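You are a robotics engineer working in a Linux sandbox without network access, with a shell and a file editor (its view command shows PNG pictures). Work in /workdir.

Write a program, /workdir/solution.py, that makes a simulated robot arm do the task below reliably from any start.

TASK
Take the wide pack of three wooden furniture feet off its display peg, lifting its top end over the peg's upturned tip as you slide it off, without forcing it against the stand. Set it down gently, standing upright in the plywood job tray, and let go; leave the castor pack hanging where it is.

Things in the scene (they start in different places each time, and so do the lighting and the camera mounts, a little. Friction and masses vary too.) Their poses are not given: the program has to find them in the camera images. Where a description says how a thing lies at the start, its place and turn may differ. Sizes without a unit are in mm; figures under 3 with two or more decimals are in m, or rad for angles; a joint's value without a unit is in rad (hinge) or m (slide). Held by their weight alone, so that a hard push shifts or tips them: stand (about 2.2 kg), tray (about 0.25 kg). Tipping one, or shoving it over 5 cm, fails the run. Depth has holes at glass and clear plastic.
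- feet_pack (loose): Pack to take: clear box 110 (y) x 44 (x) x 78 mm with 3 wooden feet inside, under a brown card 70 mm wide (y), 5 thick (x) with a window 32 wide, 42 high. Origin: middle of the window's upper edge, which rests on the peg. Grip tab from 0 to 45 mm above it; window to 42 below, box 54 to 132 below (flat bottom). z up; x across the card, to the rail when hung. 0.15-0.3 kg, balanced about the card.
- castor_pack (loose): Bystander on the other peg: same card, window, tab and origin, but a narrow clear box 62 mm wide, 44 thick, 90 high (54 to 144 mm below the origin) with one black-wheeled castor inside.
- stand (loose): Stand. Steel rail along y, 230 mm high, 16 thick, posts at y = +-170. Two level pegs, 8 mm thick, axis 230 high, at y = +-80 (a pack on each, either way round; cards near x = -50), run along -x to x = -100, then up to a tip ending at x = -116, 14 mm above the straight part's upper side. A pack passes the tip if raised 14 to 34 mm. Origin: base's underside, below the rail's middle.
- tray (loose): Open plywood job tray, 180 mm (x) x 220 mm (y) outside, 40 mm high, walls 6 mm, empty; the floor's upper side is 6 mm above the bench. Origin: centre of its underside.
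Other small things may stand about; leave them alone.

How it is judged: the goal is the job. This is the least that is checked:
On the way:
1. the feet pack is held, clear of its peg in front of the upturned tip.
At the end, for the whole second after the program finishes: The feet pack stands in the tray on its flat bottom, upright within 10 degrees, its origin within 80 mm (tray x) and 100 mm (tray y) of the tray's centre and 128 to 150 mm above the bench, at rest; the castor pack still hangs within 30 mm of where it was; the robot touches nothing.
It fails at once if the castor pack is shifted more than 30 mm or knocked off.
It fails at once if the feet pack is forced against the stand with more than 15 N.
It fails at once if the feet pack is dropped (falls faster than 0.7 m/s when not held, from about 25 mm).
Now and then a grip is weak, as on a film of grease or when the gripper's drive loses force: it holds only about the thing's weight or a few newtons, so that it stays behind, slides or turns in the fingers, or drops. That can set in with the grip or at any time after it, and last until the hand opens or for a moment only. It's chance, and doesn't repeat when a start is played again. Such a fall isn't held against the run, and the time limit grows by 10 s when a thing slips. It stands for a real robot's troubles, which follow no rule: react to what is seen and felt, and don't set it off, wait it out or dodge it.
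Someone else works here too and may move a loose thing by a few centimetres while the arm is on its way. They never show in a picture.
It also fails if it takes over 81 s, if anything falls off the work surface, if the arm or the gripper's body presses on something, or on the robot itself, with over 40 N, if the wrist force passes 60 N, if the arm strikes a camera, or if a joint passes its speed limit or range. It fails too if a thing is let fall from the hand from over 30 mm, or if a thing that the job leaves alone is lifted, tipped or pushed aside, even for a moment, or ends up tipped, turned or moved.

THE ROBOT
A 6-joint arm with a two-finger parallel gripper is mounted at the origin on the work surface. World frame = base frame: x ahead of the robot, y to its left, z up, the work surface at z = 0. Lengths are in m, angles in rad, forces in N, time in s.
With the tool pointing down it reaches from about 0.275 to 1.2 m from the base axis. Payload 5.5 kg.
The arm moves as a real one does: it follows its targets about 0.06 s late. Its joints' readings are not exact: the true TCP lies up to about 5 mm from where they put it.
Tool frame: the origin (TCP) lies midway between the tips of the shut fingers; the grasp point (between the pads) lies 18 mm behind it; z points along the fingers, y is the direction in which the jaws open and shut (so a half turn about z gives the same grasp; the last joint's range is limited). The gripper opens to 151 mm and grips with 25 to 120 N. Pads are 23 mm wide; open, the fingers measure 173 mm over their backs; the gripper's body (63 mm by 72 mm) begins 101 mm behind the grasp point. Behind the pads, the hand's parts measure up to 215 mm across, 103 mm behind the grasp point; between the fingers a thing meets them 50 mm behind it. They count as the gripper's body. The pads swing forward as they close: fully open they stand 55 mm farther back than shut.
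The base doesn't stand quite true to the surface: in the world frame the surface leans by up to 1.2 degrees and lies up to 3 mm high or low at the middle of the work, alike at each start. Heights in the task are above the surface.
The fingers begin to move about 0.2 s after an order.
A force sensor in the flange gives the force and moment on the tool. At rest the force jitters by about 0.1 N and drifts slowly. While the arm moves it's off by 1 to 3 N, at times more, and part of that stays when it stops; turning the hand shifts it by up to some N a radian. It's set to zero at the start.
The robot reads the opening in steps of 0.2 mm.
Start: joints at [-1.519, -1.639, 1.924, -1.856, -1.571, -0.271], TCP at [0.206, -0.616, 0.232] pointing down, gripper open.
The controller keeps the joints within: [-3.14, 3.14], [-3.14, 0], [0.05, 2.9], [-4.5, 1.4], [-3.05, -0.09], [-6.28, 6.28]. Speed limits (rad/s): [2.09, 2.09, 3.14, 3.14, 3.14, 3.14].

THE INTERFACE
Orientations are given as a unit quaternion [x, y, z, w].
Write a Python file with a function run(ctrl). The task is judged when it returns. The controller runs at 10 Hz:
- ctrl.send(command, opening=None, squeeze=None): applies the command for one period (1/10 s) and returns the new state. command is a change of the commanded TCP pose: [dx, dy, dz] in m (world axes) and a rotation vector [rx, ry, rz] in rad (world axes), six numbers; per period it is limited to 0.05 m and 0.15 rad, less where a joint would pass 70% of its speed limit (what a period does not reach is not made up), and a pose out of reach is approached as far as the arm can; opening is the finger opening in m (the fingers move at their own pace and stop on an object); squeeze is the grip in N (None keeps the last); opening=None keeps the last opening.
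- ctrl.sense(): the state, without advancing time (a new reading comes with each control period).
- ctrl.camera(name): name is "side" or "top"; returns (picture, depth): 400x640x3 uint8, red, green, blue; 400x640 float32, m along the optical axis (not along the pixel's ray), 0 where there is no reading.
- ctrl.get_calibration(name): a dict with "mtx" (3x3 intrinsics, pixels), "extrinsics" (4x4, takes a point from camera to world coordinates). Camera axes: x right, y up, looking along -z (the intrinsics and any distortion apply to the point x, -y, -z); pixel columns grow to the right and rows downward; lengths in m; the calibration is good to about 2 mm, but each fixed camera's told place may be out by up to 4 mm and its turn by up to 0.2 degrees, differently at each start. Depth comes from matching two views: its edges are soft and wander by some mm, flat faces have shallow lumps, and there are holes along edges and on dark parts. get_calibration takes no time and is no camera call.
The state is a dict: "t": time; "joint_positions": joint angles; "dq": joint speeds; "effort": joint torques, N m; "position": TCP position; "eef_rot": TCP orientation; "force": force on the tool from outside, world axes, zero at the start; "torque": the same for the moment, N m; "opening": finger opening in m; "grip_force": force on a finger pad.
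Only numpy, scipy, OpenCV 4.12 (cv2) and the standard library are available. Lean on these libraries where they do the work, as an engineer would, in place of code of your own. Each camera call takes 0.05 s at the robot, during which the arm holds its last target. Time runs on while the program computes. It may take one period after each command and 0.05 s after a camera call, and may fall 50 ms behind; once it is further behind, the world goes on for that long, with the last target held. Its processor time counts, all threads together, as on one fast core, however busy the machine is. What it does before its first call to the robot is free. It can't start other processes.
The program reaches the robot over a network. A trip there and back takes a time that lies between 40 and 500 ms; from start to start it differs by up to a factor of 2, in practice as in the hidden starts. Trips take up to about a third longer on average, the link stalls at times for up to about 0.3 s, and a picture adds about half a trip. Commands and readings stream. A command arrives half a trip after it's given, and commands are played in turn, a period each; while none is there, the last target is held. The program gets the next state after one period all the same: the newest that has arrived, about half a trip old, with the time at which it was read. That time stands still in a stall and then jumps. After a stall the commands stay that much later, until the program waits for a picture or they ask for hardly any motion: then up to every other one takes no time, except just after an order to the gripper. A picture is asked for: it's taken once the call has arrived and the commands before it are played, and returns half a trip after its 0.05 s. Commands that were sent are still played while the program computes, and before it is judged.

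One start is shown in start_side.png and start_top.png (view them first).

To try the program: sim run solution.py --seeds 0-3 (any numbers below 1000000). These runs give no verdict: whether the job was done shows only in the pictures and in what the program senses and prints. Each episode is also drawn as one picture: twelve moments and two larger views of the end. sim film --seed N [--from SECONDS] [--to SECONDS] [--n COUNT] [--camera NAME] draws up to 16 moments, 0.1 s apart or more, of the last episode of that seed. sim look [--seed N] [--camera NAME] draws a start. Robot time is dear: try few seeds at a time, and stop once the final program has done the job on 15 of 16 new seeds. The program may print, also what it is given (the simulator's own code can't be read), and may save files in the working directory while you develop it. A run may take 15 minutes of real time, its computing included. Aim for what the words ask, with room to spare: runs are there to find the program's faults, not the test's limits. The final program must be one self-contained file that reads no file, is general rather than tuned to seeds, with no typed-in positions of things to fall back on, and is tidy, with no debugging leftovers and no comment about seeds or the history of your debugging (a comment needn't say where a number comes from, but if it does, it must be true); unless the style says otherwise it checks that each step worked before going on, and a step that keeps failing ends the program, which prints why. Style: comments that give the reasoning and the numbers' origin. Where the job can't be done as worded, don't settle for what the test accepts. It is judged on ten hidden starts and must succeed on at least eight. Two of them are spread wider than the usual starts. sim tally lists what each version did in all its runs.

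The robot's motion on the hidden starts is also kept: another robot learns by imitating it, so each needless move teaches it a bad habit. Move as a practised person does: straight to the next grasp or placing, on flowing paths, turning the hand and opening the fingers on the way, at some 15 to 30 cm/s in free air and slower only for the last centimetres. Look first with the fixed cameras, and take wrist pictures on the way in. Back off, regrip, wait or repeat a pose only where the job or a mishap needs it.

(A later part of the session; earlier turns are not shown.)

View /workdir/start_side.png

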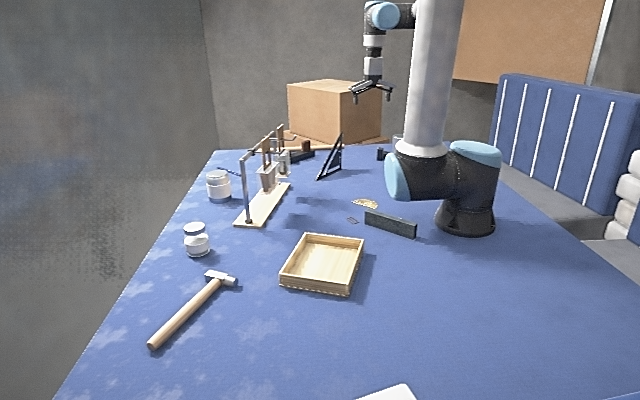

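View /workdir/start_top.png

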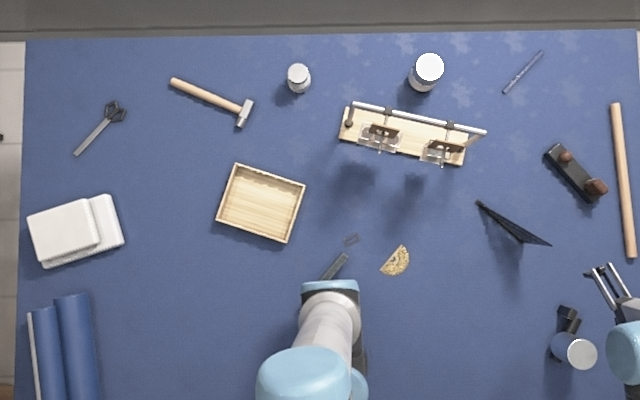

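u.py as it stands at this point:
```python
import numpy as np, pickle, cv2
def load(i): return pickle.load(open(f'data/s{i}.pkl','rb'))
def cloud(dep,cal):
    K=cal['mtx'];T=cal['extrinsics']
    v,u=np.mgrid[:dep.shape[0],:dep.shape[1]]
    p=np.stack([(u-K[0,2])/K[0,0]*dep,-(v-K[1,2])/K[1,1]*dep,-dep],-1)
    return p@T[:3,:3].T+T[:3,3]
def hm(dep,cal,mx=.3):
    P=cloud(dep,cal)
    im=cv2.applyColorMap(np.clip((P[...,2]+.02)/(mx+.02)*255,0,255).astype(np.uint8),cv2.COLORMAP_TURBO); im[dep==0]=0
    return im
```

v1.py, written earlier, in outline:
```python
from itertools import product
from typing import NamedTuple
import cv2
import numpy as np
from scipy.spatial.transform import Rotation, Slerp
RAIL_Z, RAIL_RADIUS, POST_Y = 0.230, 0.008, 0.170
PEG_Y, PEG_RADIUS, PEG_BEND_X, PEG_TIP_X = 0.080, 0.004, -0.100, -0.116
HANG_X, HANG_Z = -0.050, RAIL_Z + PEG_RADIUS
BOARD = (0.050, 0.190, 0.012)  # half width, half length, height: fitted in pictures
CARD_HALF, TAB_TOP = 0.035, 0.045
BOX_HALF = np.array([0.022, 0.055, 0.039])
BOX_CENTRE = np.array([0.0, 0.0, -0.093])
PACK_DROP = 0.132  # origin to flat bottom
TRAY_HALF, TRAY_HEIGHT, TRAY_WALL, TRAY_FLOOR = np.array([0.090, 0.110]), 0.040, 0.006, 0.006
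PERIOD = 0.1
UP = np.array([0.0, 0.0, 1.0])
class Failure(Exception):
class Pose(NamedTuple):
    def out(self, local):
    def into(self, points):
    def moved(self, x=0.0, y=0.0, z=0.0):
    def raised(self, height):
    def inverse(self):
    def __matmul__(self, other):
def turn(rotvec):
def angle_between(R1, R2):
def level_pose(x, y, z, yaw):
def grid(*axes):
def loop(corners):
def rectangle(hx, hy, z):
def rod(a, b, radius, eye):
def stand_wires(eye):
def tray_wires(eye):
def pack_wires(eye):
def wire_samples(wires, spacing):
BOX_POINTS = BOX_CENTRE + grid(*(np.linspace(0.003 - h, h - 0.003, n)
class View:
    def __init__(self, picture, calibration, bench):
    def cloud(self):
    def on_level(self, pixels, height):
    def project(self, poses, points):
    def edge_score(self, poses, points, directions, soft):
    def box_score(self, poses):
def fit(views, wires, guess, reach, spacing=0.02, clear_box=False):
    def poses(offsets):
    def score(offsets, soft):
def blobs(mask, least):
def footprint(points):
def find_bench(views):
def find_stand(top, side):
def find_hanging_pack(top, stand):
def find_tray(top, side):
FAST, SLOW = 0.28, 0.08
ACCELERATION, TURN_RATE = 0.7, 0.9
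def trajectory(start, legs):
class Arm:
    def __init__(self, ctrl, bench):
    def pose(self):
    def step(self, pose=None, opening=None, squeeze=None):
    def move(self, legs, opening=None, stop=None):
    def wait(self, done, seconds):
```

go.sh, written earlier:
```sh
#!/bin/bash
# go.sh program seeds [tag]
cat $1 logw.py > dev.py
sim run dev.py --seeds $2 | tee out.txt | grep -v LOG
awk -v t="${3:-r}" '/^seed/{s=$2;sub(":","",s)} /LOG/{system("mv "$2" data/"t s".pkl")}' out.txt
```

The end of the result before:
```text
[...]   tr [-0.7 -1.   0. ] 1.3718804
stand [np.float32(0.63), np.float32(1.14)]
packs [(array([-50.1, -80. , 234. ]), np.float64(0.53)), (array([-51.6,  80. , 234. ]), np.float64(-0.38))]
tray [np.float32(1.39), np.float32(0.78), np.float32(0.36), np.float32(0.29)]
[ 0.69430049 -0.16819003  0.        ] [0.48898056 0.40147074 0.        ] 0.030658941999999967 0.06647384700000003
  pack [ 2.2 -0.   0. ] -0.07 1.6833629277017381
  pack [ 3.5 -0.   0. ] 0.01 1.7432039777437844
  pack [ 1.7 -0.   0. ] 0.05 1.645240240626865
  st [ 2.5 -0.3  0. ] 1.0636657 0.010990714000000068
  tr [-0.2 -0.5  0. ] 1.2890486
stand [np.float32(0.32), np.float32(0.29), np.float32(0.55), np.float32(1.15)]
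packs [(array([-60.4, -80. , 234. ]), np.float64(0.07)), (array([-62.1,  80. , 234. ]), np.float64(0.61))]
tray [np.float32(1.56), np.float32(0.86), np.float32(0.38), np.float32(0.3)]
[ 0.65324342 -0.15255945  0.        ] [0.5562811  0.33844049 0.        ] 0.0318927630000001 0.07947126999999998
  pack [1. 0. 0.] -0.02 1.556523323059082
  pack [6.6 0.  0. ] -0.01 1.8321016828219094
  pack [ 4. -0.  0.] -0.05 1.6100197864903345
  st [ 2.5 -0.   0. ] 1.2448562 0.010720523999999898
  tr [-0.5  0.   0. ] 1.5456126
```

```bash
cd /workdir; ./go.sh v1.py 0-3; ls pics; cat > lg.py <<'E'
import pickle,sys,numpy as np
np.set_printoptions(suppress=True,linewidth=200,precision=2,floatmode='fixed',sign=' ')
d=pickle.load(open(f'data/{sys.argv[1]}.pkl','rb'));a,b=map(float,sys.argv[2:4])
for i,(c,o,s) in enumerate(d['log']):
    if a<=s['t']<=b:
        for p in d['pics']:
            if p[3]==i:print('PIC',p[0])
        print(f"{s['t']:.2f} c{np.linalg.norm(c[:3])*1000:4.1f}",*(s['position']*1000).round(1),s['force'],s['torque'],f"{s['opening']*1000:.1f} {s['grip_force']:.1f}",o if o is not None else '')
E
python3 lg.py r0 0 30
```

```text
seed 0: ran (19.41 s, 0.17 s of it while the program computed)
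  peaks (forces smoothed over 0.04 s; joint_speed as a share of its limit): {'wrist_N': 18.06, 'joint_speed': 0.32}
  printed:
    stand [np.float32(0.3), np.float32(0.29), np.float32(0.58), np.float32(1.06)]
    packs [(array([-56.8, -80. , 234. ]), np.float64(0.42)), (array([-48.8,  80. , 234. ]), np.float64(-0.28))]
    tray [np.float32(1.37), np.float32(0.73), np.float32(0.38), np.float32(0.29)]
    stand moved [-1.4  8.8  0. ] 0.00224420525076569 1.0770593
    tray moved [0.5 0.5 0. ] 0.0033856589561212574 1.284924
seed 1: ran (18.29 s, 0.17 s of it while the program computed)
  peaks (forces smoothed over 0.04 s; joint_speed as a share of its limit): {'wrist_N': 18.27, 'joint_speed': 0.39}
  printed:
    stand [np.float32(0.28), np.float32(0.28), np.float32(0.61), np.float32(1.19)]
    packs [(array([-53.8, -80. , 234. ]), np.float64(0.49)), (array([-57.7,  80. , 234. ]), np.float64(-0.47))]
    tray [np.float32(0.37), np.float32(0.29), np.float32(1.4), np.float32(0.79)]
    stand moved [ 0.  -6.3  0. ] 0.001136201311756331 1.4321955
    tray moved [-2.2  3.   0. ] 0.0022571059707474903 1.3971719
seed 2: ran (17.63 s, 0.18 s of it while the program computed)
  peaks (forces smoothed over 0.04 s; joint_speed as a share of its limit): {'wrist_N': 17.81, 'joint_speed': 0.31}; upsets: ['tray was moved 19 mm at 11.4 s']
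  printed:
    stand [np.float32(0.33), np.float32(0.28), np.float32(0.59), np.float32(1.14)]
    packs [(array([-56.5, -80. , 234. ]), np.float64(0.51)), (array([-50.8,  80. , 234. ]), np.float64(-0.76))]
    tray [np.float32(1.35), np.float32(0.73), np.float32(0.37), np.float32(0.29)]
    stand moved [-1.   2.2  0. ] 0.0005620260942388686 1.1528791
    tray moved [0.8 0.  0. ] 0.0033856589561212258 1.2228307
seed 3: ran (18.87 s, 0.17 s of it while the program computed)
  peaks (forces smoothed over 0.04 s; joint_speed as a share of its limit): {'wrist_N': 23.59, 'joint_speed': 0.35}; upsets: ['tray was moved 25 mm at 10.4 s']
  printed:
    stand [np.float32(0.33), np.float32(0.29), np.float32(0.72), np.float32(1.13)]
    packs [(array([-53.2, -80. , 234. ]), np.float64(0.82)), (array([-60.,  80., 234.]), np.float64(-0.46))]
    tray [np.float32(1.37), np.float32(0.78), np.float32(0.38), np.float32(0.3)]
    stand moved [1.8 0.3 0. ] 0.0062749702189719815 1.2641231
    tray moved [ 16.5 -19.    0. ] 0.0011285529853737757 1.3180201
seed 0 drawn, picture: /workdir/pics/film_10_0.png
seed 1 drawn, picture: /workdir/pics/film_10_1.png
seed 2 drawn, picture: /workdir/pics/film_10_2.png
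seed 3 drawn, picture: /workdir/pics/film_10_3.png
4 run
film_10_0.png
film_10_1.png
film_10_2.png
film_10_3.png
PIC top
PIC side
1.13 c 3.4 206.2 -616.4 232.0 [ 0.12  0.01 -0.00] [-0.00 -0.01  0.01] 150.8 0.0 0.05
1.23 c10.0 206.2 -616.4 232.0 [-0.05 -0.21 -0.21] [-0.01 -0.00 -0.00] 150.8 0.0 
1.33 c16.8 206.2 -616.4 232.0 [-0.01 -0.02  0.01] [-0.00 -0.00  0.00] 150.8 0.0 
1.43 c23.5 207.1 -615.5 232.5 [-0.24 -0.27 -0.56] [-0.03  0.05  0.00] 150.8 0.0 
1.52 c27.4 210.7 -612.1 234.5 [-1.44 -0.10 -0.10] [-0.08  0.10  0.00] 150.8 0.0 
1.63 c27.4 219.7 -603.6 239.8 [-0.39 -0.61  0.36] [-0.08  0.07 -0.00] 141.7 0.0 
1.73 c27.4 231.7 -592.4 246.9 [ 0.13  0.11 -1.30] [-0.14  0.13  0.00] 128.2 0.0 
1.82 c27.4 246.6 -578.4 255.8 [-0.55 -0.07 -0.26] [-0.07  0.07 -0.00] 112.8 0.0 
1.93 c27.4 266.5 -559.8 267.7 [ 0.90  0.31  0.48] [-0.01  0.01 -0.00] 91.4 0.0 
2.03 c27.4 284.9 -542.5 278.5 [ 0.85  0.55 -0.16] [-0.02  0.01  0.01] 73.8 0.0 
2.13 c27.4 303.6 -525.0 288.4 [-0.72  0.38  0.32] [-0.02  0.01  0.00] 57.9 0.0 
2.23 c27.4 321.0 -508.5 295.9 [-1.45 -0.61  0.59] [-0.03  0.03 -0.00] 50.1 0.0 
2.33 c27.4 342.0 -488.7 303.0 [ 0.14  1.73 -0.31] [-0.02  0.02 -0.00] 49.9 0.0 
2.43 c27.4 361.5 -470.2 308.0 [ 0.08  0.49 -1.11] [ 0.01  0.02  0.00] 49.9 0.0 
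2.52 c27.4 379.6 -453.0 311.4 [-1.90 -0.46  0.21] [-0.01  0.01  0.01] 49.9 0.0 
2.63 c27.4 401.1 -432.7 313.9 [ 0.61 -0.70 -0.16] [-0.02 -0.04 -0.00] 49.9 0.0 
2.73 c27.4 420.9 -413.8 315.1 [ 1.63  0.65 -2.25] [-0.03 -0.02 -0.00] 49.9 0.0 
2.83 c27.4 440.8 -394.9 315.2 [ 1.19  0.95 -0.52] [-0.02 -0.03 -0.00] 49.9 0.0 
2.93 c27.4 460.7 -376.0 314.4 [ 1.67  0.72  0.30] [-0.02 -0.08  0.00] 49.9 0.0 
3.02 c27.4 478.8 -358.7 313.0 [ 1.21 -2.38  1.86] [-0.04 -0.06 -0.00] 49.9 0.0 
3.13 c23.5 500.3 -338.2 310.9 [ 1.27 -1.02 -0.14] [-0.06 -0.07 -0.01] 49.9 0.0 
3.23 c16.8 518.4 -321.0 309.3 [ 1.49 -2.70  0.79] [-0.05 -0.07 -0.01] 49.9 0.0 
3.33 c 9.8 539.9 -300.5 307.3 [ 2.62 -1.75 -1.12] [-0.03 -0.09  0.00] 49.9 0.0 
3.43 c 3.7 558.7 -282.5 305.5 [ 1.93 -0.59  0.73] [ 0.01 -0.13 -0.00] 49.9 0.0 
PIC side
PIC top
4.55 c 3.4 591.9 -250.8 302.4 [ 2.44 -1.43  0.05] [-0.05 -0.11  0.01] 49.9 0.0 
4.66 c10.3 591.9 -250.8 302.4 [ 2.38 -1.57  0.04] [-0.06 -0.11  0.00] 49.9 0.0 
4.75 c14.8 591.9 -250.8 302.4 [ 2.42 -1.72  0.10] [-0.07 -0.10 -0.00] 49.9 0.0 
4.86 c14.8 592.0 -250.9 301.1 [ 2.72 -2.12 -0.07] [-0.07 -0.11 -0.01] 49.9 0.0 
4.95 c10.3 592.1 -251.0 295.9 [ 3.16 -1.32  0.72] [-0.08 -0.13  0.01] 49.9 0.0 
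5.05 c 3.4 592.0 -251.0 284.1 [ 2.79 -1.80  0.20] [-0.06 -0.13  0.00] 49.9 0.0 
5.16 c 0.0 591.6 -250.8 267.9 [ 0.83 -2.28 -1.71] [-0.06 -0.09 -0.01] 49.9 0.0 0.0
5.26 c 0.0 591.3 -250.5 254.6 [ 2.94 -2.38 -0.08] [-0.06 -0.10  0.00] 49.9 0.0 
5.36 c 0.0 591.1 -250.4 247.2 [ 2.43 -0.96 -0.24] [-0.03 -0.10  0.01] 49.9 0.0 
5.46 c 0.0 591.2 -250.5 245.1 [ 2.47 -2.06 -0.41] [-0.07 -0.10  0.00] 49.9 0.0 
5.56 c 0.0 591.3 -250.6 245.3 [ 2.89 -1.75  0.12] [-0.08 -0.12 -0.00] 49.9 0.0 
5.65 c 0.0 591.3 -250.6 245.4 [ 2.47 -1.59 -0.11] [-0.07 -0.12 -0.00] 39.7 0.0 
5.76 c 0.0 591.3 -250.6 245.4 [ 2.77 -1.73 -0.34] [-0.06 -0.13  0.00] 22.4 0.0 
5.86 c 0.0 591.4 -250.6 245.4 [ 4.04 -1.74  0.39] [-0.13 -0.42  0.02] 6.3 0.2 
5.96 c 0.0 591.4 -250.7 245.6 [ 1.59 -2.03  2.25] [-0.14  0.38 -0.00] 3.0 39.8 
6.06 c 0.0 591.4 -250.7 245.6 [ 1.96 -1.89  2.27] [-0.12  0.31 -0.00] 3.0 39.8 
6.15 c 2.4 591.4 -250.7 245.6 [ 2.10 -1.98  2.10] [-0.13  0.31 -0.00] 3.0 39.8 
6.26 c 6.3 591.4 -250.7 245.6 [ 1.95 -1.84  2.16] [-0.12  0.32 -0.00] 3.0 39.8 
6.35 c 6.6 591.4 -250.8 245.6 [ 1.98 -1.77  2.35] [-0.14  0.31  0.00] 3.0 39.8 
6.46 c 6.3 591.2 -250.6 246.2 [ 2.70 -1.60 -3.31] [-0.07 -0.15 -0.00] 3.0 39.5 
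6.56 c 2.4 591.1 -250.4 249.4 [ 1.22 -2.11 -4.03] [-0.00 -0.08  0.00] 3.0 39.6 
PIC side
7.17 c 3.5 591.4 -250.6 269.1 [ 2.24 -0.94 -2.96] [-0.04 -0.10  0.00] 3.0 39.6 
7.28 c10.0 591.4 -250.6 269.1 [ 2.49 -1.02 -2.98] [-0.05 -0.11  0.00] 3.0 39.6 
7.38 c11.9 591.4 -250.6 269.1 [ 2.55 -1.33 -2.78] [-0.03 -0.10  0.01] 3.0 39.6 
7.48 c11.9 590.0 -250.3 269.1 [ 3.59 -1.07 -2.94] [-0.06 -0.20  0.01] 3.0 39.6 
7.58 c11.9 584.0 -248.8 269.1 [ 4.70 -1.43 -3.57] [-0.08 -0.29 -0.00] 3.0 39.6 
7.68 c11.9 573.6 -246.2 269.2 [ 1.99 -1.44 -2.39] [-0.06 -0.17  0.00] 3.0 39.6 
7.78 c11.9 563.0 -243.5 269.4 [ 2.72 -0.46 -2.75] [-0.02 -0.13  0.01] 3.0 39.6 
7.88 c11.9 550.4 -240.4 269.6 [ 2.67 -0.67 -1.72] [-0.05 -0.11 -0.01] 3.0 39.6 
7.97 c11.9 539.8 -237.7 269.7 [ 2.34 -1.70 -2.78] [-0.06 -0.12 -0.01] 3.0 39.6 
8.08 c11.9 527.3 -234.6 269.9 [ 3.11 -0.41 -2.37] [-0.03 -0.13  0.02] 3.0 39.6 
8.18 c11.8 515.8 -231.7 270.0 [ 2.81 -0.88 -2.40] [-0.05 -0.13  0.00] 3.0 39.6 
8.28 c15.5 504.4 -228.3 270.2 [ 3.37 -1.15 -2.86] [-0.06 -0.11  0.01] 3.0 39.6 
8.38 c22.1 494.7 -223.5 270.3 [ 1.88 -2.80 -2.89] [-0.13 -0.06  0.01] 3.0 39.6 
8.48 c27.4 486.1 -215.5 270.4 [ 2.71 -2.67 -1.92] [-0.22 -0.13  0.00] 3.0 39.6 
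8.58 c27.8 481.3 -203.9 270.5 [ 2.42 -2.26 -4.01] [-0.21 -0.02 -0.01] 3.0 39.6 
8.68 c27.8 481.4 -186.5 270.5 [ 1.90 -3.22 -3.98] [-0.22  0.05 -0.01] 3.0 39.6 
8.78 c27.8 486.5 -163.3 270.6 [ 4.76 -2.15 -2.44] [-0.20 -0.10  0.00] 3.0 39.6 
8.88 c27.8 492.6 -138.9 270.6 [ 2.08 -1.49 -4.50] [-0.06 -0.12 -0.00] 3.0 39.6 
8.98 c27.8 499.9 -109.6 270.7 [ 1.96 -1.93 -1.27] [-0.05 -0.13 -0.01] 3.0 39.6 
9.07 c27.8 506.0 -84.9 270.7 [ 2.43 -2.43 -2.14] [-0.07 -0.13  0.01] 3.0 39.6 
9.17 c27.8 511.9 -60.1 270.7 [ 3.29 -2.07 -3.07] [-0.06 -0.15 -0.01] 3.0 39.6 
9.28 c27.8 518.4 -28.4 270.8 [ 3.51 -2.30 -2.76] [-0.08 -0.16  0.00] 3.0 39.6 
9.38 c27.8 522.5 -3.2 270.8 [ 2.46 -1.99 -2.13] [-0.08 -0.14  0.00] 3.0 39.6 
9.45 c27.8 525.1 17.4 270.9 [ 3.29 -1.62 -1.36] [-0.07 -0.16  0.00] 3.0 39.6 
9.58 c27.8 528.4 54.3 271.0 [ 3.57 -1.59 -2.44] [-0.07 -0.15 -0.01] 3.0 39.6 
9.68 c27.8 529.6 82.0 271.1 [ 3.69 -1.68 -2.40] [-0.05 -0.15 -0.00] 3.0 39.6 
9.78 c27.8 529.7 109.8 271.2 [ 2.23 -0.93 -2.63] [-0.06 -0.13 -0.01] 3.0 39.6 
9.88 c27.8 529.1 137.6 271.3 [ 0.98 -1.68 -2.89] [-0.07 -0.10  0.00] 3.0 39.6 
9.98 c27.8 528.2 165.3 271.4 [ 0.10  0.53 -3.94] [-0.04 -0.10  0.00] 3.0 39.6 
10.08 c27.8 527.3 193.0 271.6 [ 1.98  0.55 -2.36] [-0.01 -0.08 -0.00] 3.0 39.6 
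10.18 c27.8 526.5 218.5 271.7 [ 0.69  0.32 -2.69] [-0.06 -0.06 -0.02] 3.0 39.6 
10.27 c27.8 525.7 243.9 271.8 [-0.38 -1.11 -3.67] [-0.04 -0.05 -0.00] 3.0 39.6 
10.38 c27.6 524.8 274.0 271.9 [ 0.97 -0.67 -3.72] [-0.00 -0.05  0.01] 3.0 39.6 
10.47 c23.0 523.9 301.7 272.0 [ 1.55  0.15 -1.96] [-0.01 -0.05  0.01] 3.0 39.6 
10.57 c16.5 523.1 329.5 272.2 [ 0.14 -0.77 -1.63] [-0.02 -0.03  0.00] 3.0 39.6 
10.68 c17.6 522.2 359.5 272.2 [ 1.70 -0.62 -0.19] [-0.02 -0.05 -0.00] 3.0 39.6 
10.78 c13.0 521.4 383.6 271.7 [-1.73 -0.71 -1.04] [ 0.19  0.01 -0.00] 3.0 39.6 
10.88 c12.6 520.6 406.4 269.1 [-0.02  0.53 -1.50] [ 0.19 -0.01  0.00] 3.0 39.6 
10.98 c16.1 520.2 422.6 264.6 [-0.06 -0.65 -2.11] [-0.03 -0.02 -0.00] 3.0 39.6 
11.08 c10.3 519.6 436.1 256.6 [-0.64  0.22 -3.39] [ 0.19  0.02  0.00] 3.0 39.6 
11.17 c 3.5 519.3 442.1 247.9 [-1.96  2.10 -2.43] [ 0.38  0.02 -0.01] 3.0 39.6 
PIC side
PIC top
12.30 c 3.1 518.7 443.9 207.6 [-0.26  0.51 -2.60] [-0.00 -0.01  0.01] 3.0 39.6 
12.40 c 9.2 518.7 443.9 207.6 [-0.22  0.50 -2.31] [-0.00 -0.00  0.01] 3.0 39.6 
12.51 c11.3 518.7 443.9 207.6 [-0.08  0.57 -2.55] [-0.01 -0.01  0.01] 3.0 39.6 
12.61 c11.3 518.9 444.1 206.5 [-0.32  0.95 -1.83] [ 0.01 -0.04  0.01] 3.0 39.6 
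12.71 c 9.2 519.2 444.6 201.2 [-0.29 -0.16 -0.94] [ 0.04 -0.08  0.01] 3.0 39.6 
12.81 c 3.1 519.0 444.7 191.0 [-0.84  0.93 -1.96] [ 0.02 -0.00  0.01] 3.0 39.6 
12.90 c 0.0 518.7 444.7 180.4 [-0.93  0.12 -3.12] [-0.02  0.01 -0.01] 3.0 39.6 
13.00 c 0.0 518.5 444.6 169.7 [-0.12 -0.12 -2.34] [-0.01  0.01  0.01] 3.0 39.6 
13.10 c 0.0 518.2 444.5 162.3 [-0.58  1.00 -4.15] [-0.03  0.07  0.00] 3.0 39.6 
13.20 c 0.0 518.3 444.6 160.3 [-0.74  0.32 -2.59] [-0.03  0.02  0.01] 3.0 39.6 
13.30 c 0.0 518.4 444.7 160.5 [-0.80 -0.43 -2.87] [-0.02 -0.00 -0.00] 3.0 39.6 
13.41 c 0.3 518.5 444.7 160.6 [-1.34 -0.27 -2.45] [-0.01  0.03  0.01] 3.0 39.6 
13.50 c 0.5 518.5 444.7 160.6 [-1.32 -0.08 -2.42] [-0.02  0.05 -0.01] 3.0 39.6 
13.60 c 0.6 518.5 444.7 160.6 [-1.50 -0.11 -2.33] [-0.01  0.04 -0.00] 3.0 39.6 
13.70 c 0.6 518.5 444.7 160.5 [-1.19 -0.01 -2.36] [-0.02  0.03  0.01] 3.0 39.6 
13.81 c 0.6 518.5 444.7 160.2 [-1.19  0.13 -2.17] [-0.01  0.01  0.01] 3.0 39.6 
13.91 c 0.6 518.5 444.7 159.6 [-1.16  0.49 -1.86] [ 0.01  0.02  0.01] 3.0 39.6 
14.01 c 0.6 518.5 444.7 159.1 [-1.20  0.72 -2.01] [-0.00  0.01  0.01] 3.0 39.6 
14.10 c 0.6 518.5 444.7 158.5 [-1.23  0.78 -1.79] [ 0.01  0.02 -0.00] 3.0 39.6 
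14.21 c 0.6 518.5 444.7 157.9 [-0.78  0.51 -2.07] [-0.00  0.01  0.01] 3.0 39.6 
14.30 c 0.6 518.5 444.7 157.4 [-0.94  0.59 -2.19] [-0.00  0.02  0.01] 3.0 39.6 
14.41 c 0.6 518.4 444.7 156.7 [-0.53  0.02 -2.21] [-0.01  0.00  0.01] 3.0 39.6 
14.51 c 0.6 518.5 444.7 156.2 [-0.63  0.17 -1.79] [-0.02  0.02 -0.01] 3.0 39.6 
14.60 c 0.6 518.4 444.7 155.6 [-0.68  0.10 -2.46] [-0.01  0.01  0.01] 3.0 39.6 
14.71 c 0.6 518.4 444.7 155.0 [-0.72  0.21 -2.79] [-0.00  0.02 -0.00] 3.0 39.6 
14.81 c 0.6 518.4 444.7 154.4 [-0.25  0.41 -2.20] [-0.00  0.00  0.00] 3.0 39.6 
14.90 c 0.6 518.4 444.7 153.9 [-0.58 -0.13 -2.57] [-0.02 -0.00 -0.01] 3.0 39.6 
15.01 c 0.6 518.4 444.8 153.3 [-1.03  1.23  0.38] [ 0.36  0.09 -0.00] 3.0 40.2 
15.11 c 0.0 518.7 445.0 153.1 [-1.22  1.95  4.26] [ 0.56  0.22 -0.01] 3.0 40.7 
15.20 c 0.0 519.0 445.3 153.0 [-2.62  2.22  9.08] [ 0.84  0.72 -0.00] 3.0 41.5 
15.31 c 0.0 519.2 445.5 152.9 [-4.41  1.26 16.11] [ 0.43  1.51  0.00] 3.0 42.7 
15.40 c 0.0 519.4 445.5 152.9 [-4.87  0.81 17.67] [ 0.22  1.72  0.01] 3.0 42.9 
15.51 c 0.0 519.4 445.5 152.9 [-4.82  0.76 16.92] [ 0.25  1.67  0.01] 3.0 42.9 
15.60 c 0.0 519.4 445.6 152.9 [-4.83  0.52 17.14] [ 0.26  1.66 -0.00] 3.0 42.9 0.05
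15.71 c 0.0 519.4 445.5 152.9 [-4.65  1.02 17.07] [ 0.26  1.65  0.00] 3.0 42.9 
15.79 c 0.0 519.4 445.5 152.9 [-4.56  0.94 16.87] [ 0.26  1.66  0.01] 3.0 42.9 
15.91 c 0.0 519.4 445.5 152.9 [-4.84  1.09 16.95] [ 0.26  1.66  0.01] 3.0 42.9 
15.99 c 0.0 519.4 445.5 152.9 [-4.85  0.83 17.00] [ 0.25  1.67  0.02] 3.0 42.9 
16.10 c 0.0 518.8 445.0 151.8 [-0.46  0.41 -0.45] [-0.03  0.04  0.01] 13.2 0.0 
16.21 c 0.0 518.6 444.8 151.4 [-0.89  0.27 -0.26] [-0.02  0.02  0.00] 30.6 0.0 
16.30 c 3.0 518.6 444.8 151.4 [-0.71  0.24 -0.04] [-0.01  0.02  0.00] 45.4 0.0 
16.40 c 8.6 518.6 444.9 151.4 [-1.06  0.26 -0.08] [-0.01  0.03 -0.00] 49.9 0.0 
16.51 c14.4 518.6 444.8 151.4 [-0.93  0.41 -0.10] [-0.01  0.01  0.01] 49.9 0.0 
16.60 c18.0 518.4 444.8 152.0 [-1.01  0.39 -0.59] [-0.01  0.01  0.01] 49.9 0.0 
16.71 c14.4 518.4 444.7 155.8 [-0.97  1.26 -2.18] [-0.01  0.05  0.02] 49.9 0.0 
16.81 c 8.6 518.4 444.6 165.1 [-0.25  0.58 -1.17] [-0.03  0.02  0.00] 49.9 0.0 
16.91 c 3.0 518.7 444.6 180.1 [-0.01 -0.26 -1.85] [-0.04  0.02  0.01] 49.9 0.0
```

View /workdir/pics/film_10_2.png

```bash
cd /workdir; cat > sheet.py <<'E'
from u import *
import sys
from v1 import View,level_pose,Pose
rows=[]
for f in sys.argv[1:]:
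    d=pickle.load(open(f'data/{f}.pkl','rb'));row=[]
    for n,pic,s,i in d['pics'][2:9]:
        v=View(pic,d['cal'][n],level_pose(0,0,0,0));u,w,_=v.project(Pose(s['position'],np.eye(3)),np.array([[0,0,-.1]]))
        g=lambda a:cv2.resize(cv2.getRectSubPix(np.ascontiguousarray(a),(140,140),(int(u[0,0])+.5,int(w[0,0])+.5)),None,fx=2,fy=2,interpolation=cv2.INTER_CUBIC)
        row.append(np.vstack([g(pic[0][...,::-1]),g(hm(pic[1],d['cal'][n]))]))
    while len(row)<7:row.append(row[0]*0)
    rows.append(np.hstack(row))
cv2.imwrite('a.png',np.vstack(rows))
E
python3 sheet.py r1 r2 r3; python3 lg.py r2 9.5 12.5
```

View /workdir/a.png

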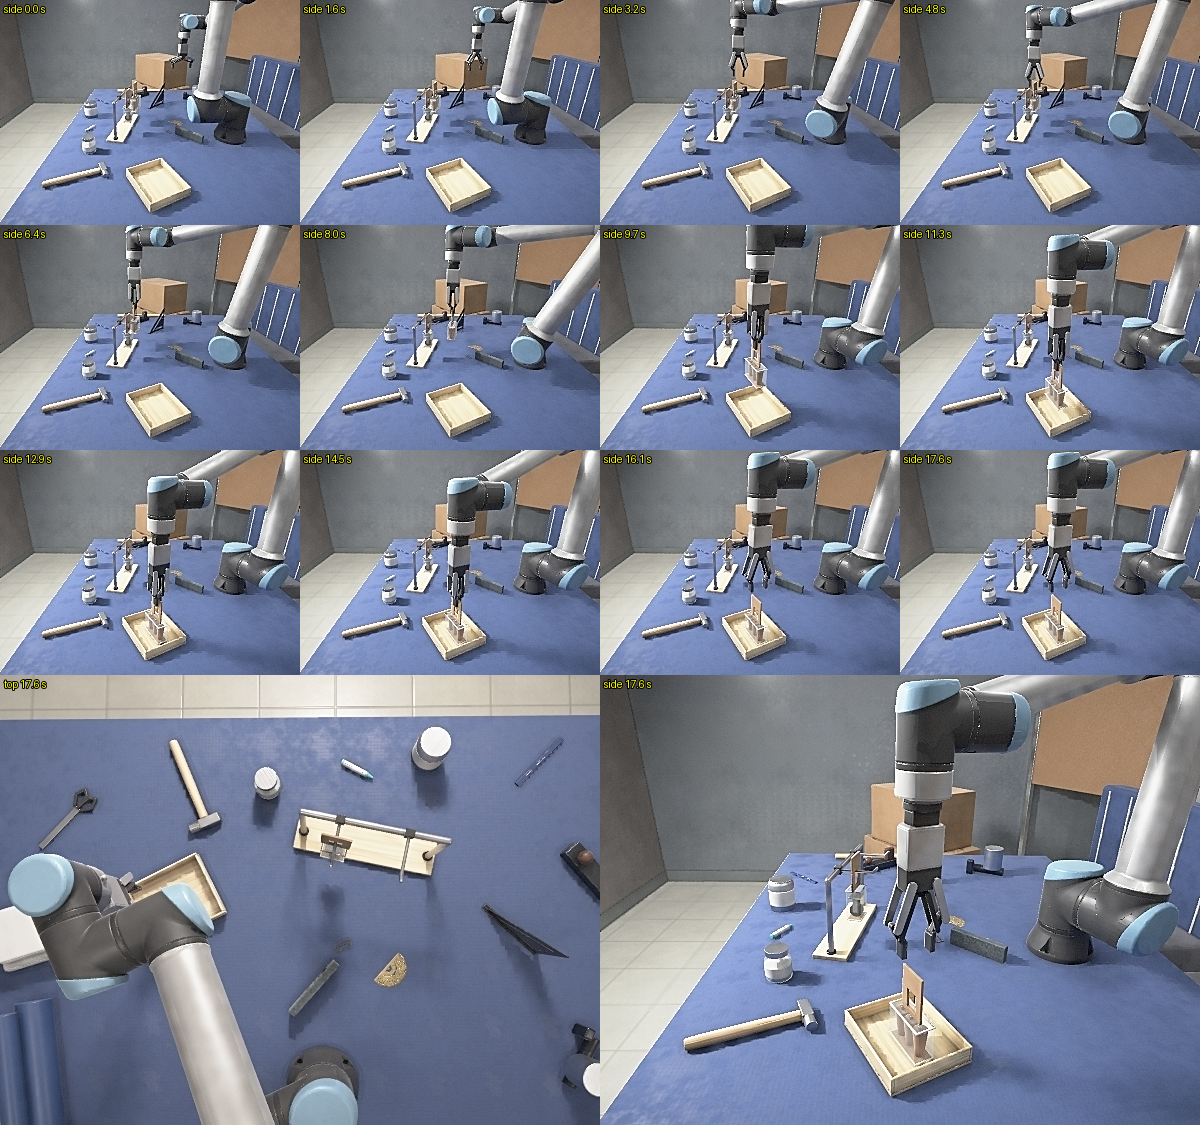

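```text
9.53 c10.9 477.1 334.3 274.6 [ 0.56 -1.27 -2.18] [-0.01 -0.04  0.02] 2.8 39.6 
9.63 c 8.5 474.7 357.9 273.6 [ 0.60 -1.81 -2.21] [ 0.09 -0.00  0.02] 2.8 39.6 
9.73 c14.6 473.0 373.9 271.6 [ 0.48 -0.80 -2.61] [ 0.13 -0.01 -0.01] 2.8 39.6 
9.84 c12.7 471.9 384.3 269.3 [ 0.22 -0.63 -1.83] [ 0.01 -0.00  0.01] 2.8 39.7 
9.93 c12.6 471.2 393.7 265.6 [ 0.05 -1.81 -1.16] [-0.10 -0.03  0.01] 2.8 39.6 
10.04 c15.9 470.0 405.4 257.1 [ 0.06  0.67 -0.57] [ 0.04 -0.02  0.00] 2.8 39.6 
10.13 c10.1 469.3 410.2 247.0 [ 0.40 -0.74 -1.05] [ 0.09 -0.01  0.01] 2.8 39.6 
10.23 c 3.4 469.2 411.4 233.1 [-0.77 -1.29 -0.73] [ 0.03 -0.02  0.01] 2.8 39.6 
PIC side
PIC top
11.03 c 3.1 468.8 411.3 210.1 [ 0.39 -0.44 -1.88] [-0.00 -0.00 -0.00] 2.8 39.6 
11.13 c 9.2 468.8 411.3 210.1 [ 0.36 -0.38 -1.85] [-0.01 -0.01  0.00] 2.8 39.6 
11.23 c11.3 469.1 411.4 208.7 [-0.32 -0.35 -0.95] [-0.01 -0.01 -0.00] 2.8 39.6 
11.33 c11.3 469.6 411.7 202.9 [-0.75 -0.89 -1.57] [ 0.01 -0.03 -0.00] 2.8 39.7 
11.44 c 9.2 469.6 411.8 192.5 [ 0.22 -0.53 -1.09] [-0.00 -0.04 -0.00] 2.8 39.6 
11.53 c 3.1 469.4 411.8 182.0 [ 0.29  0.03 -1.69] [-0.01 -0.00  0.00] 2.8 39.6 
11.63 c 0.0 469.2 411.8 171.5 [-0.02  0.24 -2.52] [-0.02  0.02 -0.01] 2.8 39.6 
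11.73 c 0.0 468.9 411.7 164.6 [ 0.33  0.47 -2.23] [-0.04  0.04 -0.00] 2.8 39.6 
11.83 c 0.0 469.0 411.7 162.8 [ 0.78 -0.35 -1.09] [-0.03  0.03  0.01] 2.8 39.6 
11.93 c 0.0 469.1 411.8 163.0 [ 0.69 -0.13 -0.69] [-0.01  0.02  0.00] 2.8 39.6 
12.04 c 0.0 469.2 411.8 163.1 [ 0.61 -0.52 -0.93] [-0.03  0.02  0.01] 2.8 39.6 
12.14 c 0.3 469.2 411.8 163.1 [ 0.75 -0.23 -1.06] [-0.01  0.01  0.00] 2.8 39.6 
12.23 c 0.5 469.2 411.8 163.1 [ 0.83 -0.38 -0.85] [-0.01  0.02  0.01] 2.8 39.6 
12.33 c 0.6 469.2 411.8 163.0 [ 1.03 -0.34 -1.01] [-0.02  0.03  0.01] 2.8 39.6 
12.44 c 0.6 469.2 411.8 162.6 [ 0.94 -0.49 -1.15] [-0.01  0.01  0.01] 2.8 39.6
```

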